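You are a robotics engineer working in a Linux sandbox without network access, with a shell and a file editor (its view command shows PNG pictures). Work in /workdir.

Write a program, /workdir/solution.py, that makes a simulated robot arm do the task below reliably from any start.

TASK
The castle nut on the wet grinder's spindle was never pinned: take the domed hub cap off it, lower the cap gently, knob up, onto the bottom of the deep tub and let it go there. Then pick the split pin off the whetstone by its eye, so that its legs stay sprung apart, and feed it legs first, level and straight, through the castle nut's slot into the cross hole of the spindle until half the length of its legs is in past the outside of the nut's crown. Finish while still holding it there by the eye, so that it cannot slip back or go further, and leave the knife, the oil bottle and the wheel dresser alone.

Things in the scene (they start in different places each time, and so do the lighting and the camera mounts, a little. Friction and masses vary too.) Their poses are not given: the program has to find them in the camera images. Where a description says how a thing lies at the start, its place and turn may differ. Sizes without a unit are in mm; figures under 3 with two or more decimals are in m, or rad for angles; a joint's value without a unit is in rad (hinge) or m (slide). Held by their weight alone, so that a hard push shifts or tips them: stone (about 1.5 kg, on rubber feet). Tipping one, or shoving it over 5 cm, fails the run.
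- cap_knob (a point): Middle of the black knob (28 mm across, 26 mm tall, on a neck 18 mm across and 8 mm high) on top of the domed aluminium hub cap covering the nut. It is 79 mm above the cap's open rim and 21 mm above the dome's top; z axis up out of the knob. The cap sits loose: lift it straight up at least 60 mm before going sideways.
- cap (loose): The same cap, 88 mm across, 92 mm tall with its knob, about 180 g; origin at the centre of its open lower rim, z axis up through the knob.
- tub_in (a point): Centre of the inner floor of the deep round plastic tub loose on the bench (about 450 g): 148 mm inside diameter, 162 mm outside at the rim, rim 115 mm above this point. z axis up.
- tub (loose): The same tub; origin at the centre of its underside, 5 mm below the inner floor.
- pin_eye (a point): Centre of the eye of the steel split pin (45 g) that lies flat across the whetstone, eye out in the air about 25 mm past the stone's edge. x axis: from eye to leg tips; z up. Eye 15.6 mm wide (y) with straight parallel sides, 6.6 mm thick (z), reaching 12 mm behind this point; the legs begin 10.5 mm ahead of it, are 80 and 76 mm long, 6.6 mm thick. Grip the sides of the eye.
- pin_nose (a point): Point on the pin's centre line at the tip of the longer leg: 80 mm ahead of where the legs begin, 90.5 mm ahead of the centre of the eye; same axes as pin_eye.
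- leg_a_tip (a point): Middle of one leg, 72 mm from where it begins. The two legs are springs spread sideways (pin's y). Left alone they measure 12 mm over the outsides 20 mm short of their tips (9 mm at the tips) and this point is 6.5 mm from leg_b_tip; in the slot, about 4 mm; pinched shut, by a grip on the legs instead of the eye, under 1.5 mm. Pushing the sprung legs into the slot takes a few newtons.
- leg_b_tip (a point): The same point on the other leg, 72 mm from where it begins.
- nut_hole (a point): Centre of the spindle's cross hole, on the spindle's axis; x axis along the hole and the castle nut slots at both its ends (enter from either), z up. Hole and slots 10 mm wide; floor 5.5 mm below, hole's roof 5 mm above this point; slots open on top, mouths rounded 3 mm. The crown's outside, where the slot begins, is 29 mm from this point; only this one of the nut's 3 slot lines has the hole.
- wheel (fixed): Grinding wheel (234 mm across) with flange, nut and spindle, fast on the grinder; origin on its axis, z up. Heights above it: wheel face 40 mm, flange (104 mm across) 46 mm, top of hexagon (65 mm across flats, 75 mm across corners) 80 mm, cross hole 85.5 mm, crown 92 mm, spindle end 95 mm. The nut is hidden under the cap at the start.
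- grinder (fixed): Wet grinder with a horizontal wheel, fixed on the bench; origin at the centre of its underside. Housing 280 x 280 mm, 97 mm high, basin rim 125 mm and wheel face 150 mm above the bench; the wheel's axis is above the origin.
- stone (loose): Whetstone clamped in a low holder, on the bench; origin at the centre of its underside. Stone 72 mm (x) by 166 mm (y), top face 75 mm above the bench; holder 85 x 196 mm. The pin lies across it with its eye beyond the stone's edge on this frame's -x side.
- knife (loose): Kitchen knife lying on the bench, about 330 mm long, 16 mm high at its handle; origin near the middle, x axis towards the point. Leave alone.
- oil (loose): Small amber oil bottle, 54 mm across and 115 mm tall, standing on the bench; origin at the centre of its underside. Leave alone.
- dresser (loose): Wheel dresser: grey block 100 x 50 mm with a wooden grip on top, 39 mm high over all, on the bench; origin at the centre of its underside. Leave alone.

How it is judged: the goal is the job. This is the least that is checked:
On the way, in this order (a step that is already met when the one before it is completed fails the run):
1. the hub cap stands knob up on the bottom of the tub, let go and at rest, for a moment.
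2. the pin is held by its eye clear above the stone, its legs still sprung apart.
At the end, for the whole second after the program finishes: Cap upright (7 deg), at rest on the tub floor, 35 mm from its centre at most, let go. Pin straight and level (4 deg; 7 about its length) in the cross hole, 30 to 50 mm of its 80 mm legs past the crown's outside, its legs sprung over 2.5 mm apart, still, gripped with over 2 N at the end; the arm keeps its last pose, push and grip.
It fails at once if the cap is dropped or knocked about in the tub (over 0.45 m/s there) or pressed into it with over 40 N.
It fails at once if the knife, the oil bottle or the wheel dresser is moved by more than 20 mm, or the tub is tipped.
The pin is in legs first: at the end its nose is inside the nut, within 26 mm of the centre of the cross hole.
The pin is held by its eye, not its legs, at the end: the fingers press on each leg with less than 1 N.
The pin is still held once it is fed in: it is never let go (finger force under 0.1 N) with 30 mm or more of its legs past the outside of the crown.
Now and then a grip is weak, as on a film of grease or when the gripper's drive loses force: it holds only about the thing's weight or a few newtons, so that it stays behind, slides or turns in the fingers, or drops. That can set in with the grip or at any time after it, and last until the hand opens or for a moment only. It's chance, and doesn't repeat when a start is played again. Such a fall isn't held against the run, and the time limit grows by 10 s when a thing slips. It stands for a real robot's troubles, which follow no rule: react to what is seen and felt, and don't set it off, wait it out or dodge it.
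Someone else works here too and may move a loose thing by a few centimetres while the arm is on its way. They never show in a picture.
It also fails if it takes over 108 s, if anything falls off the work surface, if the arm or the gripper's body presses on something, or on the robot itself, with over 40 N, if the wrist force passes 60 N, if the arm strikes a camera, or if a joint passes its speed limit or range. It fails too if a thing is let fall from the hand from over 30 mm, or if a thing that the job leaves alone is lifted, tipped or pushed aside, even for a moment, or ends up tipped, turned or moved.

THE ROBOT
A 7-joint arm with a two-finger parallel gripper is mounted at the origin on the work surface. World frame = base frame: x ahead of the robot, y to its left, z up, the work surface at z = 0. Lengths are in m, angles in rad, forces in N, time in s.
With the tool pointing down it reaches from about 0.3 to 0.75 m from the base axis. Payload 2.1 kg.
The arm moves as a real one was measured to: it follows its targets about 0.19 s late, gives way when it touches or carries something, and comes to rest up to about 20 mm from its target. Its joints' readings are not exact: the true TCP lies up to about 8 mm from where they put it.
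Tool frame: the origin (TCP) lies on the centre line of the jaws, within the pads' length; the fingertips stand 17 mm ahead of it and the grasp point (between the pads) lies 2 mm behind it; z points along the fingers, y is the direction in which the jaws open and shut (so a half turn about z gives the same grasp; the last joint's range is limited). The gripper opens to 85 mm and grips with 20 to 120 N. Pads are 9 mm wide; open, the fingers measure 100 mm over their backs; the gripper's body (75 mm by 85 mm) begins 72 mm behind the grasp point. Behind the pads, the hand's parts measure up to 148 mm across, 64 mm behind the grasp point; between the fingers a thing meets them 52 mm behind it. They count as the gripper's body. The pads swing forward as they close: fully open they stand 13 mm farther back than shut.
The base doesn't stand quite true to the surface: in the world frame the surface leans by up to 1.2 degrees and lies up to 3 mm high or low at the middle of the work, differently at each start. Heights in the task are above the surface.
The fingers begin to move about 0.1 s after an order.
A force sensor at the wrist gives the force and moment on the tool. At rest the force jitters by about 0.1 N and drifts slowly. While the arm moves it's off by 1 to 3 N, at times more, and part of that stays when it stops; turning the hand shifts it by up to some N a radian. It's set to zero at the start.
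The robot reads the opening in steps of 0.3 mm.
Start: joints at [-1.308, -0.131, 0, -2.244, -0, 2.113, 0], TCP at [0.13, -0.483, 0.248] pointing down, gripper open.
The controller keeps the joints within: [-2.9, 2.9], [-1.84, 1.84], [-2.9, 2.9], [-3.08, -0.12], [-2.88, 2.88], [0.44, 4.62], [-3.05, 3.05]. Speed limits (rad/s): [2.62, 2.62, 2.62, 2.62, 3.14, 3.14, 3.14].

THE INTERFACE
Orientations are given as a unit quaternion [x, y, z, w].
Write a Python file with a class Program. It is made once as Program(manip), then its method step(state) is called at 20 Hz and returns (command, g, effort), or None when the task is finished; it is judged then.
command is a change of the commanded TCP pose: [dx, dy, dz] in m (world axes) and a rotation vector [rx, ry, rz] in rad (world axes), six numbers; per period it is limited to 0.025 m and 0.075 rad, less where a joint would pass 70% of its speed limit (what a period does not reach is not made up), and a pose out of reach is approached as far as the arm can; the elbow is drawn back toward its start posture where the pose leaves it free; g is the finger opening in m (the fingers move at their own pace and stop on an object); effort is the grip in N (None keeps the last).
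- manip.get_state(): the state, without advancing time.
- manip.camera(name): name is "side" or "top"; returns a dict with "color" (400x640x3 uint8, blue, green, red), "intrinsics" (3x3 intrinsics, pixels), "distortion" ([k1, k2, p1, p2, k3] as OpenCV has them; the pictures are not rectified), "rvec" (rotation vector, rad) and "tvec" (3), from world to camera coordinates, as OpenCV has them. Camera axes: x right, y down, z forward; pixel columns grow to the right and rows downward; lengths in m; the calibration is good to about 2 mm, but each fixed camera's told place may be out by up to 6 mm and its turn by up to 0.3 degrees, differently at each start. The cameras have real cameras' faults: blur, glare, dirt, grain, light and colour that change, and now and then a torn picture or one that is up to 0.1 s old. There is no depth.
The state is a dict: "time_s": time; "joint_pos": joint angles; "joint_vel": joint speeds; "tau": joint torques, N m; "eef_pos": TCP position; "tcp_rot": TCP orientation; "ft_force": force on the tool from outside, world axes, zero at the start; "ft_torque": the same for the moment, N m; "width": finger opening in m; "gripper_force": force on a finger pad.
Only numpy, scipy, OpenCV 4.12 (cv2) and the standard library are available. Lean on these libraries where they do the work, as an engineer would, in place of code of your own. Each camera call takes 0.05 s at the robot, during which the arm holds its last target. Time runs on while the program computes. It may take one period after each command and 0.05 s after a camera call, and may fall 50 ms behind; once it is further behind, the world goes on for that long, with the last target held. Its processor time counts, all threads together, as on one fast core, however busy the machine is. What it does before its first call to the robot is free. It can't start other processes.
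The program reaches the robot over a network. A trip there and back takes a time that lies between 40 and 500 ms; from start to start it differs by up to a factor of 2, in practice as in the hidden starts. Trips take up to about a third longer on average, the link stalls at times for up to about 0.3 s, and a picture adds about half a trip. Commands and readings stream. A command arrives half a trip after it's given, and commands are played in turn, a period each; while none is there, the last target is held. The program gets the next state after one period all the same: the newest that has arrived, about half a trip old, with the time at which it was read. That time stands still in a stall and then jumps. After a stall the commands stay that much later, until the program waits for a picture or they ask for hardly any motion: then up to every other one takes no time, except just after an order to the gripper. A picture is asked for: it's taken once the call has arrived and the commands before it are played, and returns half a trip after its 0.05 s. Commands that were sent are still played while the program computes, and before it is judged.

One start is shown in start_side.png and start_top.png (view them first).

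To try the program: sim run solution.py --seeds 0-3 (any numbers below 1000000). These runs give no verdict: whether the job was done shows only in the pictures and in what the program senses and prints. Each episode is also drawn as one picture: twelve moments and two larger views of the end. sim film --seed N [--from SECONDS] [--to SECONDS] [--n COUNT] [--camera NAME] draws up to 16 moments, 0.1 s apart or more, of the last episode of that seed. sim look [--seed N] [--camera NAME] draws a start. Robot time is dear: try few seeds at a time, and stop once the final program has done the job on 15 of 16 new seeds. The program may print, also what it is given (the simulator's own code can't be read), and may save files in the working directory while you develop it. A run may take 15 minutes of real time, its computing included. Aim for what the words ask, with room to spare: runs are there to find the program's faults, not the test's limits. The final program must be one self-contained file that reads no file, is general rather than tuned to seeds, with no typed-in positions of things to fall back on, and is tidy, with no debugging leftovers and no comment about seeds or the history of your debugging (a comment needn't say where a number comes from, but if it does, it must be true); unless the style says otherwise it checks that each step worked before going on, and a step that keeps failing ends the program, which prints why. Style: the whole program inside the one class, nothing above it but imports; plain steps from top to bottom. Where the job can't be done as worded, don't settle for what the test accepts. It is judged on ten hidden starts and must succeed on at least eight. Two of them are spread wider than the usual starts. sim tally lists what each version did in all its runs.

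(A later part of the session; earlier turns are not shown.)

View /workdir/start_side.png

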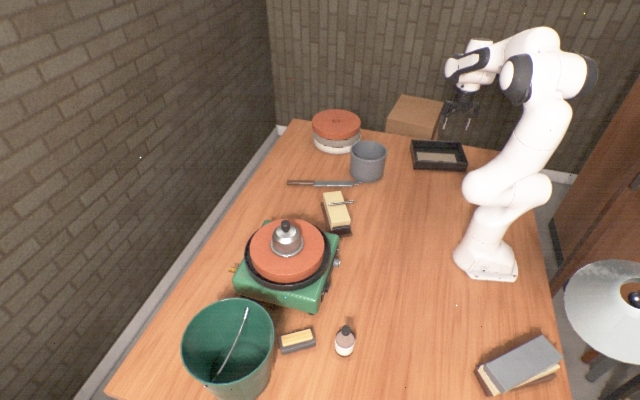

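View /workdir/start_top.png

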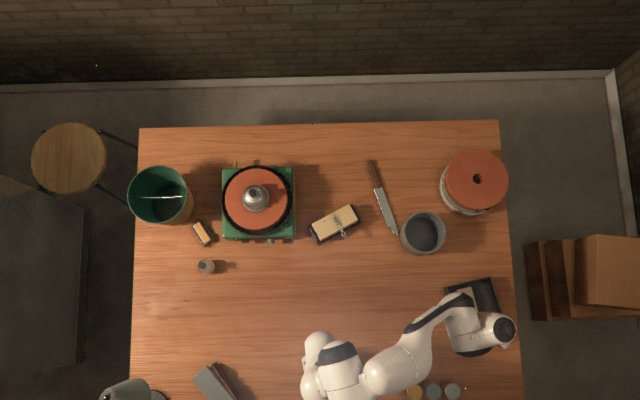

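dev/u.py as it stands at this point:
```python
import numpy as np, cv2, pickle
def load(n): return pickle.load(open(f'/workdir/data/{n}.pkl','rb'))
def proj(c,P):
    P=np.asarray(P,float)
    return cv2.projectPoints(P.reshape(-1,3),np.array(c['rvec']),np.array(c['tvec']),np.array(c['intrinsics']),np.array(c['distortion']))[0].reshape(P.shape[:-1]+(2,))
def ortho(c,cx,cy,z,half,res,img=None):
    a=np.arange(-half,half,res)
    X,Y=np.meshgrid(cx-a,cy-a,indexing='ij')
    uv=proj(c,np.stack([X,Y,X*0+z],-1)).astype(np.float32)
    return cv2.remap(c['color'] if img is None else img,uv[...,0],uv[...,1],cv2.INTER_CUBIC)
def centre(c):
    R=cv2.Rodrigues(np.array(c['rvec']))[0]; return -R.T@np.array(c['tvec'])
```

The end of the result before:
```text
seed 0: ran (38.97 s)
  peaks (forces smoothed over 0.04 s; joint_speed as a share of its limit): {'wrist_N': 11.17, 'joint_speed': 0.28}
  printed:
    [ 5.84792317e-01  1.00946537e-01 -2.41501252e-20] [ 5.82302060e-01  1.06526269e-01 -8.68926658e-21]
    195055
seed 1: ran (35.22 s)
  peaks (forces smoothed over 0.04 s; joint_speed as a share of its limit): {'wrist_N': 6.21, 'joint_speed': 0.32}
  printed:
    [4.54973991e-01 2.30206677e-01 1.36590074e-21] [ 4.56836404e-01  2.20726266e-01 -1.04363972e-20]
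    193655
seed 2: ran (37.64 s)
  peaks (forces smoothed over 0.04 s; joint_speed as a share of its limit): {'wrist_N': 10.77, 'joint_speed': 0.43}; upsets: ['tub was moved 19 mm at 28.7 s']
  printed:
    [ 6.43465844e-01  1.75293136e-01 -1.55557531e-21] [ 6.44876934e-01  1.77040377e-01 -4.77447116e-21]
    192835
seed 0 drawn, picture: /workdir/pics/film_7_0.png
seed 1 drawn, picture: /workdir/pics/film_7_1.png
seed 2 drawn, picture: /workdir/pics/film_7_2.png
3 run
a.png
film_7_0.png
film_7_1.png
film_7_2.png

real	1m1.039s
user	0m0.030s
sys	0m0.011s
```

View /workdir/pics/film_7_2.png

```bash
cd /workdir; cat >> dev/u.py <<'E'
from scipy.spatial.transform import Rotation
np.set_printoptions(precision=2,suppress=True,linewidth=220)
def crop(v,P,h=40,k=5):
    u=proj(v,P); im=cv2.getRectSubPix(v['color'],(2*h,2*h),(round(u[0])-.5,round(u[1])-.5))
    return cv2.resize(im,None,fx=k,fy=k,interpolation=cv2.INTER_CUBIC)
def mont(ims,n,f='a'):
    ims=[np.clip(i,0,255).astype(np.uint8) for i in ims]; ims+= [ims[0]*0]*(-len(ims)%n)
    cv2.imwrite(f'/workdir/pics/{f}.png',np.vstack([np.hstack(ims[i:i+n]) for i in range(0,len(ims),n)]))
def dump(log,t0=0,t1=1e3,k=4):
    for l in log[::k]:
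        if t0<=l['time_s']<=t1: print('%.2f'%l['time_s'],l['tag'],np.round(l['eef_pos']*1e3,1),'e',np.round((l['cp']-l['eef_pos'])*1e3,1),'r',np.round(np.degrees((Rotation.from_quat(l['cr'])*Rotation.from_quat(l['tcp_rot']).inv()).as_rotvec()),1),'F',np.round(l['ft_force'],1),'T',l['ft_torque'],'w %.1f %.0f'%(l['width']*1e3,l['gripper_force']))
E
cat > dev/v4.py <<'E'
from u import *
ims=[];nut=[]
for k,w in ((195055,(.584,.104)),(193655,(.456,.225)),(192835,(.644,.176))):
    log,pics=load(f'e1_{k}')
    if k==192835: dump(log)
    for t,v,st in pics:
        if t in('open_side','open_top','shut_side','knob_side','grip_side'): ims.append(crop(v,(*w,.28),45,4))
    for c in ('side','top'):
        vs=[v for t,v,st in pics if t=='nut_'+c]; nut.append(crop(vs[0],(*w,.195),22,10))
        nut.append(crop(dict(vs[0],color=np.mean([v['color'] for v in vs],0).astype(np.float32)),(*w,.195),22,10))
mont(ims,5); mont(nut,4,'b')
E
python3 dev/v4.py
```

View /workdir/pics/a.png

View /workdir/pics/b.png

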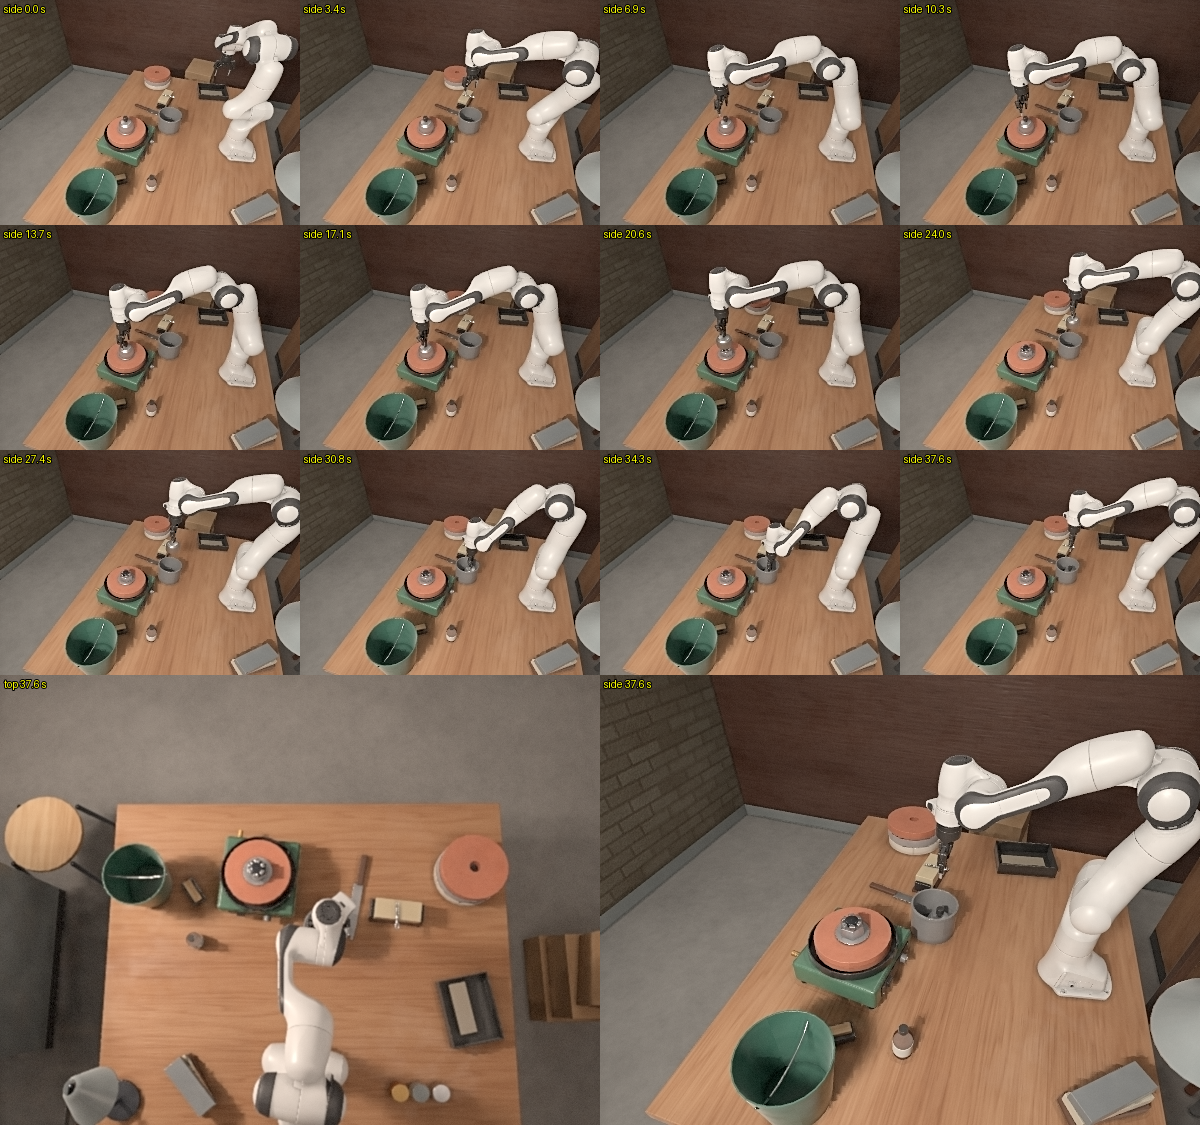

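```text
0.00 go [ 129.9 -482.9  246.5] e [0.  0.  3.4] r [0. 0. 0.] F [0. 0. 0.] T [ 0.    0.01 -0.  ] w 85.5 0
1.09 go [ 129.9 -482.9  246.5] e [ 0.   0.  62.2] r [ 0. -0.  0.] F [-0.1 -0.   0.2] T [-0.   -0.02  0.01] w 85.5 0
1.27 go [ 129.9 -482.8  246.5] e [ 0.4  0.5 90. ] r [-0.  -0.   0.1] F [-0.   0.  -0.1] T [0.   0.01 0.  ] w 85.5 0
1.47 go [ 130.6 -485.3  254.2] e [ 9.8 15.8 81.8] r [0.1 0.  1.5] F [ 0.6  0.4 -3.6] T [0.02 0.   0.02] w 84.9 0
1.67 go [ 131.4 -488.5  305.1] e [31.7 48.3 29.7] r [0.1 0.  4.8] F [-1.   0.1  0. ] T [-0.04 -0.    0.  ] w 84.9 0
1.79 go [ 131.5 -488.8  331.9] e [66.1 92.7  1.1] r [0.9 0.3 9.9] F [-0.2 -0.1  1.5] T [-0.   -0.01  0.01] w 84.9 0
2.08 go [ 142.3 -478.4  335.7] e [ 99.6 139.1  -5. ] r [ 0.7  0.1 14.8] F [-0.1 -0.9 -0.8] T [-0.05  0.06 -0.  ] w 84.9 0
2.27 go [ 166.3 -456.   330.9] e [127.5 183.1  -2.8] r [ 0.3 -0.3 19.1] F [ 0.5 -1.4 -0.1] T [-0.06  0.04 -0.  ] w 84.9 0
2.46 go [ 200.5 -418.6  330.3] e [150.  218.4  -5.1] r [ 0.  -0.3 22.7] F [-1.5 -1.6 -0.6] T [-0.06  0.03  0.  ] w 84.9 0
2.67 go [ 250.6 -357.   330.6] e [158.4 231.9  -8.4] r [-0.1 -0.1 23.8] F [-1.8  0.1 -1.1] T [-0.05  0.02 -0.01] w 84.9 0
2.86 go [ 301.6 -289.1  329.1] e [164.9 237.5 -10. ] r [ 0.1  0.1 24.8] F [-1.   1.1 -0.7] T [-0.02  0.03 -0.01] w 84.9 0
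3.02 go [ 344.2 -227.5  327.1] e [175.7 244.3 -10.7] r [ 0.3  0.1 26.2] F [ 0.6 -0.2 -0.4] T [0.   0.01 0.01] w 84.9 0
3.27 go [ 402.8 -124.1  321.5] e [163.5 200.4  -7.5] r [ 1.  -0.3 22.2] F [-0.1  1.4 -2.2] T [ 0.06  0.04 -0.01] w 84.9 0
3.48 go [452.4 -48.8 321.5] e [151.  172.7  -9.4] r [ 1.2  0.5 19.5] F [-1.8  1.9 -0.6] T [ 0.09  0.   -0.  ] w 84.9 0
3.67 go [501.1  17.3 320.5] e [128.2 139.7  -9.7] r [ 1.3  0.7 15.5] F [-1.2 -1.   1.3] T [ 0.08  0.04 -0.  ] w 84.9 0
3.88 go [551.   76.4 318.2] e [91.5 97.6 -8.1] r [ 1.1  1.2 10.2] F [-1.   3.5  1.6] T [ 0.07  0.05 -0.  ] w 84.9 0
4.08 wait [593.7 124.5 313.8] e [50.5 51.6 -3.8] r [0.2 1.8 5. ] F [ 1.   0.6 -0.6] T [0.06 0.03 0.  ] w 84.9 0
4.28 wait [621.9 158.4 309.3] e [22.3 17.8  0.7] r [-0.4  1.3  1.2] F [1.1 3.2 0.3] T [ 0.05  0.02 -0.01] w 84.9 0
4.49 wait [638.8 176.  305.6] e [5.3 0.2 4.4] r [-0.9  0.9 -0.2] F [-0.8  3.1  0.6] T [ 0.05  0.02 -0.  ] w 84.9 0
4.64 wait [644.  178.1 304.4] e [ 0.2 -2.   5.6] r [-0.7  0.8 -0.1] F [-0.   1.8  0.5] T [0.01 0.04 0.01] w 84.9 0
4.73 wait [645.5 177.  304.8] e [-1.3 -0.8  5.2] r [-0.4  0.9  0. ] F [0.2 1.6 0.8] T [-0.02  0.08 -0.02] w 84.9 0
5.05 wait [648.3 175.6 304.7] e [-4.1  0.6  5.3] r [0.2 1.2 0.4] F [-0.7  1.9 -0. ] T [0.01 0.07 0.  ] w 84.9 0
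5.28 wait [648.8 176.2 303.9] e [-4.7 -0.1  6.1] r [0.2 1.1 0.6] F [-0.5  1.7  0.4] T [ 0.01  0.06 -0.02] w 84.9 0
5.47 wait [649.5 176.3 303.3] e [-5.3 -0.1  6.7] r [0.2 1.  0.7] F [-0.4  1.8  0.2] T [ 0.01  0.08 -0.01] w 84.9 0
5.67 settle [650.1 176.5 302.7] e [-7.2 -0.3  9. ] r [0.2 1.2 0.8] F [-0.5  1.7  0. ] T [ 0.02  0.07 -0.02] w 84.9 0
5.88 settle [650.5 176.7 302.3] e [-9.2 -0.7 11.2] r [0.2 1.4 1. ] F [-0.4  1.7  0.3] T [0.01 0.05 0.  ] w 84.9 0
6.08 settle [651.  176.9 301.9] e [-11.2  -1.   13.5] r [0.3 1.6 1.1] F [-0.4  1.6  0.4] T [ 0.    0.04 -0.01] w 84.9 0
6.27 settle [650.7 177.1 302.6] e [-12.6  -1.4  14.7] r [0.3 1.7 1.1] F [-0.1  1.2  0.1] T [ 0.    0.06 -0.01] w 84.9 0
6.45 settle [649.4 176.9 304.5] e [-12.7  -1.5  14.2] r [0.3 1.7 1.1] F [-0.1  1.7  0.3] T [0.   0.04 0.  ] w 84.9 0
6.58 settle [648.4 176.8 306. ] e [-12.8  -1.5  13.7] r [0.3 1.7 1.1] F [ 0.   1.5 -0.5] T [ 0.02  0.05 -0.02] w 84.9 0
6.87 settle [646.2 176.4 308.8] e [-11.2  -1.2  11.5] r [0.3 1.5 0.9] F [0.1 1.7 0.4] T [0.01 0.06 0.01] w 84.9 0
7.06 settle [644.9 176.2 310.4] e [-10.2  -1.    9.9] r [0.3 1.3 0.8] F [-0.1  1.9 -0. ] T [ 0.02  0.05 -0.  ] w 84.9 0
7.28 settle [643.6 176.  311.7] e [-8.9 -0.8  8.3] r [0.3 1.2 0.7] F [-0.7  1.6  0.1] T [ 0.01  0.04 -0.01] w 84.9 0
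7.49 settle [642.9 175.8 312.5] e [-7.9 -0.6  7. ] r [0.3 1.  0.6] F [-0.3  1.9  0.2] T [ 0.01  0.03 -0.01] w 84.9 0
7.66 settle [642.7 175.8 312.7] e [-7.4 -0.5  6.2] r [0.3 1.  0.6] F [-0.2  2.   0. ] T [ 0.02  0.03 -0.  ] w 84.9 0
7.83 settle [642.7 175.8 312.6] e [-7.  -0.4  5.7] r [0.4 0.9 0.6] F [-0.6  1.9 -0.1] T [ 0.01  0.03 -0.  ] w 84.9 0
8.08 settle [642.6 175.8 312.2] e [-6.6 -0.3  5.4] r [0.4 0.8 0.5] F [-0.5  2.   0.1] T [ 0.02  0.03 -0.01] w 84.9 0
8.28 settle [642.6 175.8 311.9] e [-6.2 -0.2  5.2] r [0.4 0.7 0.6] F [-0.3  1.9 -0. ] T [-0.    0.03 -0.01] w 84.9 0
8.47 settle [642.6 175.7 311.8] e [-5.8  0.   4.9] r [0.5 0.6 0.6] F [-0.1  1.7 -0. ] T [0.01 0.04 0.02] w 84.9 0
9.83 settle [642.6 175.6 311.3] e [-5.8  0.1  5.5] r [0.5 0.6 0.7] F [-0.2  1.6  0.1] T [0.   0.03 0.01] w 84.9 0
10.01 settle [642.6 175.6 311.3] e [-5.8  0.1  5.5] r [0.5 0.6 0.7] F [-0.2  1.7 -0.1] T [ 0.    0.03 -0.01] w 84.9 0
10.20 settle [642.6 175.6 311.3] e [-5.8  0.1  5.5] r [0.5 0.6 0.7] F [-0.3  1.6  0. ] T [0.01 0.02 0.  ] w 69.2 0
10.42 settle [642.6 175.6 311.2] e [-5.8  0.2  5.6] r [0.5 0.6 0.7] F [-0.5  1.9 -0. ] T [ 0.01  0.03 -0.01] w 36.6 0
10.62 settle [642.5 175.6 311.1] e [-5.8  0.1  5.7] r [0.5 0.6 0.7] F [-0.3  1.6 -0. ] T [ 0.01  0.02 -0.01] w 6.6 0
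10.81 settle [642.6 175.6 311. ] e [-5.8  0.2  5.7] r [0.5 0.6 0.7] F [-0.2  2.  -0.1] T [ 0.02  0.03 -0.02] w 0.0 0
11.59 settle [642.5 175.6 310.8] e [-5.7  0.1  5.9] r [0.5 0.5 0.7] F [-0.2  1.7 -0.1] T [ 0.    0.03 -0.01] w 0.0 0
11.78 settle [642.5 175.6 310.8] e [-5.7  0.1  5.9] r [0.5 0.5 0.7] F [-0.1  1.7 -0. ] T [ 0.02  0.02 -0.01] w 0.0 0
12.01 settle [642.5 175.5 310.8] e [-5.7  0.2  5.9] r [0.5 0.5 0.7] F [-0.2  1.6  0.1] T [ 0.    0.04 -0.  ] w 24.7 0
12.20 settle [642.5 175.5 310.8] e [-5.7  0.2  6. ] r [0.5 0.5 0.7] F [-0.4  1.7  0.1] T [0.   0.03 0.  ] w 53.4 0
12.40 settle [642.5 175.5 310.7] e [-5.7  0.2  6. ] r [0.5 0.5 0.7] F [-0.2  1.5  0.3] T [ 0.02  0.04 -0.01] w 83.4 0
12.61 down [642.5 175.5 310.7] e [-5.7  0.2 -7.2] r [0.5 0.5 0.7] F [-0.3  1.4 -0.2] T [ 0.01  0.02 -0.01] w 84.9 0
12.80 down [642.5 175.5 310.7] e [ -5.7   0.2 -36.7] r [0.5 0.5 0.7] F [ 0.   1.9 -0.1] T [ 0.01  0.02 -0.  ] w 84.9 0
12.93 down [642.5 175.5 310.6] e [ -5.7   0.2 -60.5] r [0.6 0.5 0.7] F [-0.4  1.4 -0.1] T [ 0.01  0.02 -0.02] w 84.9 0
13.16 down [640.9 175.1 307.7] e [ -4.1   0.6 -60.9] r [0.6 0.2 0.7] F [0.3 1.7 0.9] T [0.   0.03 0.  ] w 84.9 0
13.39 down [639.2 174.9 280.3] e [ -2.4   0.9 -33.6] r [ 0.7 -0.1  0.6] F [ 0.9  2.2 -0.6] T [ 0.03  0.02 -0.02] w 84.9 0
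13.61 down [638.4 174.7 249.7] e [-1.6  1.  -3. ] r [ 0.8 -0.5  0.6] F [-0.7  0.6 -0.9] T [ 0.03 -0.01  0.  ] w 84.9 0
13.79 down [637.8 174.3 243.4] e [0.4 1.9 2.3] r [ 1.  -1.1  0.6] F [-0.5  1.3 -0.2] T [-0.    0.01 -0.01] w 84.9 0
13.93 down [638.1 174.4 243.5] e [1.7 2.2 1.4] r [ 1.1 -1.4  0.6] F [ 0.1  2.1 -0.2] T [ 0.03 -0.   -0.  ] w 84.9 0
14.18 down [638.4 174.5 243.5] e [2.8 2.5 0.5] r [ 1.2 -1.7  0.6] F [-0.2  1.8  0. ] T [ 0.01  0.01 -0.02] w 84.9 0
14.36 down [640. 175. 244.] e [ 2.4  2.3 -0.9] r [ 1.2 -1.7  0.6] F [-0.3  1.6  0.1] T [ 0.03  0.01 -0.01] w 84.9 0
14.60 down [642.4 175.7 244.3] e [ 0.7  1.8 -2.2] r [ 1.1 -1.5  0.6] F [-0.4  2.   0.2] T [0.   0.02 0.  ] w 84.9 0
14.80 down [643.9 176.1 243.3] e [-0.6  1.4 -2.2] r [ 1.  -1.2  0.6] F [-0.6  1.7 -0.1] T [ 0.02  0.05 -0.  ] w 84.9 0
14.91 down [644.5 176.3 242.7] e [-1.3  1.2 -2.2] r [ 1.  -1.1  0.6] F [-0.7  1.8  0.2] T [-0.    0.03 -0.  ] w 84.9 0
15.21 down [645.9 176.7 241. ] e [-3.   0.7 -0.9] r [ 0.9 -0.7  0.6] F [-0.1  2.2 -0.1] T [ 0.01  0.03 -0.02] w 84.9 0
15.41 down [646.2 176.8 239.9] e [-3.7  0.5  0.1] r [ 0.8 -0.6  0.6] F [-0.3  1.7  0.3] T [0.   0.05 0.01] w 84.9 0
15.60 down [646.2 176.8 239.2] e [-4.3  0.3  0.9] r [ 0.8 -0.5  0.6] F [-0.7  1.7  0.2] T [0.   0.04 0.  ] w 84.9 0
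16.38 grip [645.8 176.7 238.3] e [-3.8  0.5  1.9] r [ 0.8 -0.5  0.6] F [-0.2  1.8 -0.3] T [ 0.01  0.04 -0.01] w 84.9 0
16.55 grip [645.8 176.6 238.3] e [-3.8  0.5  1.9] r [ 0.8 -0.5  0.6] F [-0.2  1.9  0.3] T [ 0.    0.03 -0.01] w 84.9 0
16.78 grip [645.8 176.6 238.2] e [-3.8  0.6  1.9] r [ 0.8 -0.5  0.6] F [-0.4  1.7 -0.1] T [-0.    0.04 -0.02] w 61.5 0
16.96 grip [646.4 174.7 239.1] e [-4.4  2.4  1.1] r [ 0.9 -0.4  0.7] F [-1.6 -2.8  5.2] T [-1.68  0.49 -0.  ] w 35.5 3
17.18 grip [647.1 171.  240.3] e [-5.2  6.2 -0.1] r [ 0.9 -0.3  0.8] F [-1.1 -0.9  2. ] T [-0.82  0.12  0.01] w 26.3 42
17.37 grip [647.1 171.  240.3] e [-5.1  6.1 -0.1] r [ 0.9 -0.3  0.7] F [-0.7 -0.6  2.3] T [-0.74  0.13  0.01] w 26.3 42
17.48 grip [647.1 171.  240.2] e [-5.1  6.1 -0.1] r [ 0.9 -0.3  0.7] F [-0.6 -0.5  2.1] T [-0.76  0.12 -0.01] w 26.3 42
18.30 lift [647.1 171.  240.3] e [-5.1  6.2  2.6] r [ 0.9 -0.3  0.8] F [-0.7 -0.6  2.3] T [-0.75  0.12 -0.  ] w 26.3 42
18.47 lift [647.1 171.  240.2] e [-5.1  6.2 22.4] r [ 0.9 -0.3  0.8] F [-0.8 -0.6  2.7] T [-0.75  0.12  0.  ] w 26.3 42
18.71 lift [647.1 171.  240.3] e [-5.1  6.1 52.7] r [ 0.9 -0.3  0.7] F [-0.6 -0.5  2.2] T [-0.76  0.13  0.  ] w 26.3 42
18.92 lift [647.1 171.3 241. ] e [-5.2  5.9 78.6] r [ 0.9 -0.3  0.7] F [-0.5  0.4 -1.8] T [-0.46  0.12  0.02] w 26.3 42
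18.97 lift [647.2 171.8 242.2] e [-5.2  5.4 88. ] r [ 0.9 -0.2  0.7] F [-0.3  1.8 -2.9] T [-0.12  0.09 -0.  ] w 26.3 42
19.30 lift [647.1 172.8 281.4] e [-5.1  4.3 48.7] r [0.8 0.4 0.6] F [ 0.   1.1 -1.2] T [-0.04  0.07 -0.01] w 26.3 42
19.50 lift [646.9 175.6 306. ] e [-4.9  1.6 24.1] r [0.5 0.9 0.5] F [ 0.1  1.6 -2.2] T [ 0.02  0.09 -0.01] w 26.3 42
19.69 lift [646.9 175.9 318.8] e [-4.9  1.2 11.3] r [0.5 0.9 0.5] F [-0.6  1.3 -1.8] T [0.01 0.09 0.  ] w 26.3 42
19.91 lift [647.3 176.  322. ] e [-5.3  1.1  8.1] r [0.5 0.9 0.5] F [-0.3  1.7 -2.2] T [ 0.01  0.08 -0.02] w 26.3 42
20.11 lift [647.1 176.  322. ] e [-5.1  1.1  8.1] r [0.5 0.9 0.5] F [-0.3  1.8 -2. ] T [ 0.01  0.11 -0.01] w 26.3 42
21.33 totub [647.1 176.  322. ] e [-22.6 -18.6   8.2] r [0.5 0.9 0.5] F [-0.4  1.8 -1.6] T [ 0.01  0.07 -0.02] w 26.3 42
21.48 totub [647.1 176.  322. ] e [-69.4 -71.4   8.2] r [0.5 0.9 0.5] F [-0.4  1.9 -1.9] T [-0.01  0.08 -0.01] w 26.3 42
21.72 totub [647.2 175.2 322. ] e [-130.8 -139.8    8.2] r [0.5 0.9 0.5] F [-0.3  2.1 -0.8] T [0.09 0.02 0.  ] w 26.3 42
21.93 totub [631.9 151.7 320.6] e [-171.9 -179.9    9.6] r [ 1.2 -0.2  0.4] F [ 1.4  3.3 -1.5] T [ 0.16 -0.05  0.  ] w 26.3 42
22.09 totub [602.2 108.8 324.3] e [-175.7 -174.8    5.9] r [ 1.6 -1.1  0.4] F [ 1.3  0.5 -0.7] T [ 0.04 -0.03  0.01] w 26.3 42
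22.32 totub [543.4  35.8 331.2] e [-121.4 -106.9   -1.1] r [ 1.2 -1.8  0.7] F [ 0.9  2.4 -1.1] T [ 0.03 -0.07  0.01] w 26.3 42
22.54 totub [472.6 -38.6 334.2] e [-50.6 -32.5  -4.1] r [-0.  -2.2  1.2] F [-1.2 -0.7 -1.9] T [-0.21  0.09  0.01] w 26.3 42
22.68 totub [441.  -64.7 334. ] e [-18.9  -6.4  -3.9] r [-0.5 -1.9  1.3] F [-1.3 -0.2 -2. ] T [-0.23  0.16  0.  ] w 26.3 42
22.83 totub [422.8 -72.9 332.8] e [-1.9  1.5 -3.4] r [-1.3 -1.6  1.4] F [-2.2  1.2 -2.1] T [-0.12  0.13 -0.01] w 26.3 42
23.04 totub [420.4 -69.3 329.9] e [ 1.5 -2.5 -0.7] r [-1.6 -1.5  1. ] F [-0.5  2.  -2.3] T [-0.04  0.   -0.  ] w 26.3 42
23.33 totub [420.3 -68.9 329.1] e [ 2.6 -3.7  0.3] r [-1.5 -1.6  1. ] F [-0.1  1.9 -1.2] T [-0.04  0.03 -0.02] w 26.3 42
23.52 totub [420.4 -69.8 328.2] e [ 3.4 -3.5  1.5] r [-1.5 -1.6  0.9] F [-0.7  1.6 -1.5] T [-0.04  0.03 -0.  ] w 26.3 42
23.63 totub [420.7 -69.7 327.9] e [ 4.  -4.1  2.3] r [-1.5 -1.6  0.9] F [-0.4  1.6 -1.5] T [-0.02  0.03  0.  ] w 26.3 42
23.93 totub [421.7 -69.9 328.2] e [ 3.7 -4.5  2.5] r [-1.2 -1.4  0.8] F [-0.8  1.5 -1.7] T [-0.03  0.04 -0.01] w 26.3 42
24.06 totub [422.1 -70.4 328.5] e [ 3.9 -4.5  2.6] r [-1.1 -1.4  0.8] F [-0.4  1.7 -1.6] T [-0.01  0.04 -0.01] w 26.3 42
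27.41 lower [422.9 -72.9 329.5] e [ 3.3 -2.1 -0.9] r [-0.4 -1.1  0.8] F [-0.3  1.8 -1.6] T [ 0.02  0.06 -0.02] w 26.3 42
27.63 lower [422.9 -72.9 329.5] e [  3.3  -2.1 -21.1] r [-0.4 -1.1  0.8] F [-0.5  1.6 -1.9] T [ 0.04  0.04 -0.  ] w 26.3 42
27.85 lower [422.9 -73.  329.5] e [  3.2  -2.  -57.7] r [-0.4 -1.1  0.8] F [-0.5  1.6 -1.6] T [ 0.03  0.05 -0.01] w 26.3 42
28.05 lower [423.7 -73.4 326.3] e [   2.4   -1.6 -100. ] r [-0.3 -0.9  0.8] F [-0.8  0.8 -1.2] T [ 0.03  0.05 -0.02] w 26.3 42
28.23 lower [424.7 -73.7 308.9] e [   1.5   -1.3 -128.2] r [-0.2 -0.6  0.8] F [1.3 0.8 0.2] T [ 0.03  0.08 -0.01] w 26.3 42
28.45 lower [425.4 -73.8 265.4] e [   0.7   -1.2 -121.3] r [-0.1 -0.5  0.7] F [ 0.7  2.5 -1.7] T [ 0.04  0.07 -0.01] w 26.3 42
28.64 lower [425.  -73.9 220. ] e [  1.2  -1.2 -96.2] r [-0.  -0.5  0.7] F [ 0.9  1.8 -2.2] T [ 0.03  0.07 -0.01] w 26.3 42
28.77 lower [423.9 -73.8 191.9] e [  2.3  -1.2 -70.7] r [-0.  -0.6  0.7] F [-0.2  2.1 -2.2] T [ 0.04  0.09 -0.02] w 26.3 42
29.00 lower [423.  -74.  150.1] e [  3.1  -1.  -28.8] r [ 0.1 -0.7  0.6] F [ 0.5  1.7 -1.5] T [ 0.04  0.05 -0.  ] w 26.3 42
29.27 lower [422.3 -74.4 120.9] e [ 3.9 -0.6  0.3] r [ 0.2 -1.1  0.6] F [ 0.2  1.2 -1.9] T [ 0.04  0.04 -0.01] w 26.3 42
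29.47 lower [422.3 -74.6 117.5] e [ 3.9 -0.4  3.7] r [ 0.2 -1.3  0.6] F [-0.2  1.6 -1.5] T [ 0.03  0.03 -0.01] w 26.3 42
29.64 touch [422.5 -74.7 117.6] e [ 3.7 -0.3 -0.3] r [ 0.2 -1.2  0.6] F [-0.4  1.9 -1.5] T [0.05 0.04 0.  ] w 26.3 42
29.79 touch [422.4 -74.7 117.6] e [ 3.7 -0.3 -4.4] r [ 0.2 -1.2  0.6] F [-0.4  1.8 -1.7] T [ 0.05  0.03 -0.01] w 26.3 42
30.06 touch [422.5 -74.8 117.6] e [ 3.7 -0.2 -8.4] r [ 0.3 -1.2  0.6] F [-0.5  1.8 -2. ] T [ 0.04  0.04 -0.03] w 26.3 42
30.26 touch [423.3 -75.  117.7] e [  2.9  -0.  -12.5] r [ 0.3 -1.1  0.6] F [-0.3  1.9 -1.7] T [ 0.06  0.05 -0.01] w 26.3 42
30.46 touch [423.6 -75.1 115.2] e [  2.5   0.1 -14. ] r [ 0.3 -1.   0.5] F [-0.7  1.6 -1.9] T [ 0.04  0.04 -0.02] w 26.3 42
30.63 touch [423.5 -75.1 111.3] e [  2.7   0.1 -14. ] r [ 0.3 -1.   0.5] F [-1.1  1.7 -1.7] T [ 0.06  0.04 -0.01] w 26.3 42
30.63 touch [423.5 -75.1 111.3] e [  2.7   0.1 -18. ] r [ 0.3 -1.   0.5] F [-1.1  1.7 -1.7] T [ 0.06  0.04 -0.01] w 26.3 42
31.05 touch [423.6 -75.2 102.7] e [  2.6   0.2 -13.4] r [ 0.3 -1.   0.5] F [-0.1  1.7 -2.1] T [ 0.06  0.05 -0.01] w 26.3 42
31.25 touch [423.7 -75.2 100.4] e [  2.5   0.2 -15.2] r [ 0.3 -1.1  0.5] F [-0.1  1.5 -1.6] T [ 0.04  0.05 -0.01] w 26.3 42
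31.47 touch [423.8 -75.2  97.1] e [  2.4   0.2 -15.9] r [ 0.4 -1.   0.5] F [-0.1  1.8 -1.8] T [ 0.06  0.04 -0.01] w 26.3 42
31.61 touch [423.7 -75.2  94.2] e [  2.5   0.2 -17. ] r [ 0.4 -1.   0.5] F [-0.3  1.5 -2.1] T [ 0.06  0.05 -0.01] w 26.3 42
31.86 touch [423.7 -75.2  88.9] e [  2.4   0.2 -15.7] r [ 0.4 -1.   0.5] F [-0.1  2.1 -1.7] T [0.05 0.04 0.  ] w 26.3 42
32.01 touch [423.8 -75.2  85.9] e [  2.4   0.2 -16.7] r [ 0.4 -1.   0.5] F [-0.3  2.2 -1.6] T [ 0.06  0.04 -0.01] w 26.3 42
32.24 touch [424.6 -75.6  84.3] e [  1.5   0.6 -16.1] r [ 0.4 -0.9  0.4] F [-1.4  1.6  2.4] T [0.18 0.4  0.03] w 26.3 42
32.42 touch [425.2 -75.7  84.3] e [  1.    0.7 -16. ] r [ 0.4 -0.7  0.4] F [-1.8  2.   5.3] T [0.32 0.59 0.06] w 26.3 42
32.64 touch [426.  -75.9  84.1] e [  0.1   0.9 -15.9] r [ 0.4 -0.5  0.4] F [-3.   2.   8.3] T [0.44 0.85 0.06] w 26.3 42
32.84 touch [426.7 -76.1  84. ] e [ -0.6   1.1 -15.8] r [ 0.4 -0.3  0.3] F [-3.5  2.4 10.4] T [0.53 0.99 0.1 ] w 26.3 42
33.07 touch [426.9 -76.1  84.1] e [ -0.7   1.1 -15.8] r [ 0.4 -0.3  0.3] F [-3.3  2.  10.5] T [0.52 1.01 0.09] w 26.3 42
33.23 open [426.8 -76.1  84. ] e [ -0.7   1.1 -15.8] r [ 0.4 -0.3  0.3] F [-3.5  1.8 10.3] T [0.52 0.99 0.07] w 26.3 42
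33.43 open [426.8 -76.1  84.1] e [ -0.7   1.1 -15.8] r [ 0.4 -0.3  0.3] F [-3.1  2.  10.4] T [0.53 0.98 0.09] w 26.3 42
33.66 open [426.8 -76.1  84. ] e [ -0.7   1.1 -15.8] r [ 0.4 -0.3  0.3] F [-2.9  2.  10.5] T [0.51 1.   0.09] w 26.3 42
33.82 open [425.7 -75.7  78. ] e [ 0.5  0.7 -9.7] r [ 0.4 -0.4  0.3] F [-1.1  1.9  0.2] T [ 0.05  0.07 -0.01] w 48.4 0
34.06 open [425.5 -75.5  73.6] e [ 0.7  0.5 -5.3] r [ 0.4 -0.5  0.3] F [-1.1  1.8  4.9] T [0.2  0.38 0.02] w 50.0 2
34.26 open [425.5 -75.5  73.6] e [0.7 0.5 6.7] r [ 0.4 -0.5  0.3] F [-1.1  2.   4.7] T [0.2  0.35 0.03] w 50.0 2
34.47 open [425.5 -75.5  73.6] e [ 0.7  0.5 54.5] r [ 0.4 -0.5  0.3] F [-1.1  2.   4.6] T [0.19 0.35 0.01] w 50.0 2
34.62 open [425.5 -75.5  73.6] e [  0.7   0.5 119.2] r [ 0.4 -0.5  0.3] F [-1.2  1.9  4.6] T [0.2  0.35 0.02] w 50.0 2
34.80 open [427.2 -75.8  76.5] e [ -1.    0.8 170.7] r [ 0.4 -0.1  0.3] F [0.5 1.4 0.2] T [0.04 0.09 0.01] w 50.0 0
35.02 open [429.5 -76.7 101.7] e [ -3.3   1.7 166.5] r [ 0.5 -0.5  0.4] F [-1.5  2.  -3.1] T [ 0.04  0.09 -0.02] w 50.0 0
```

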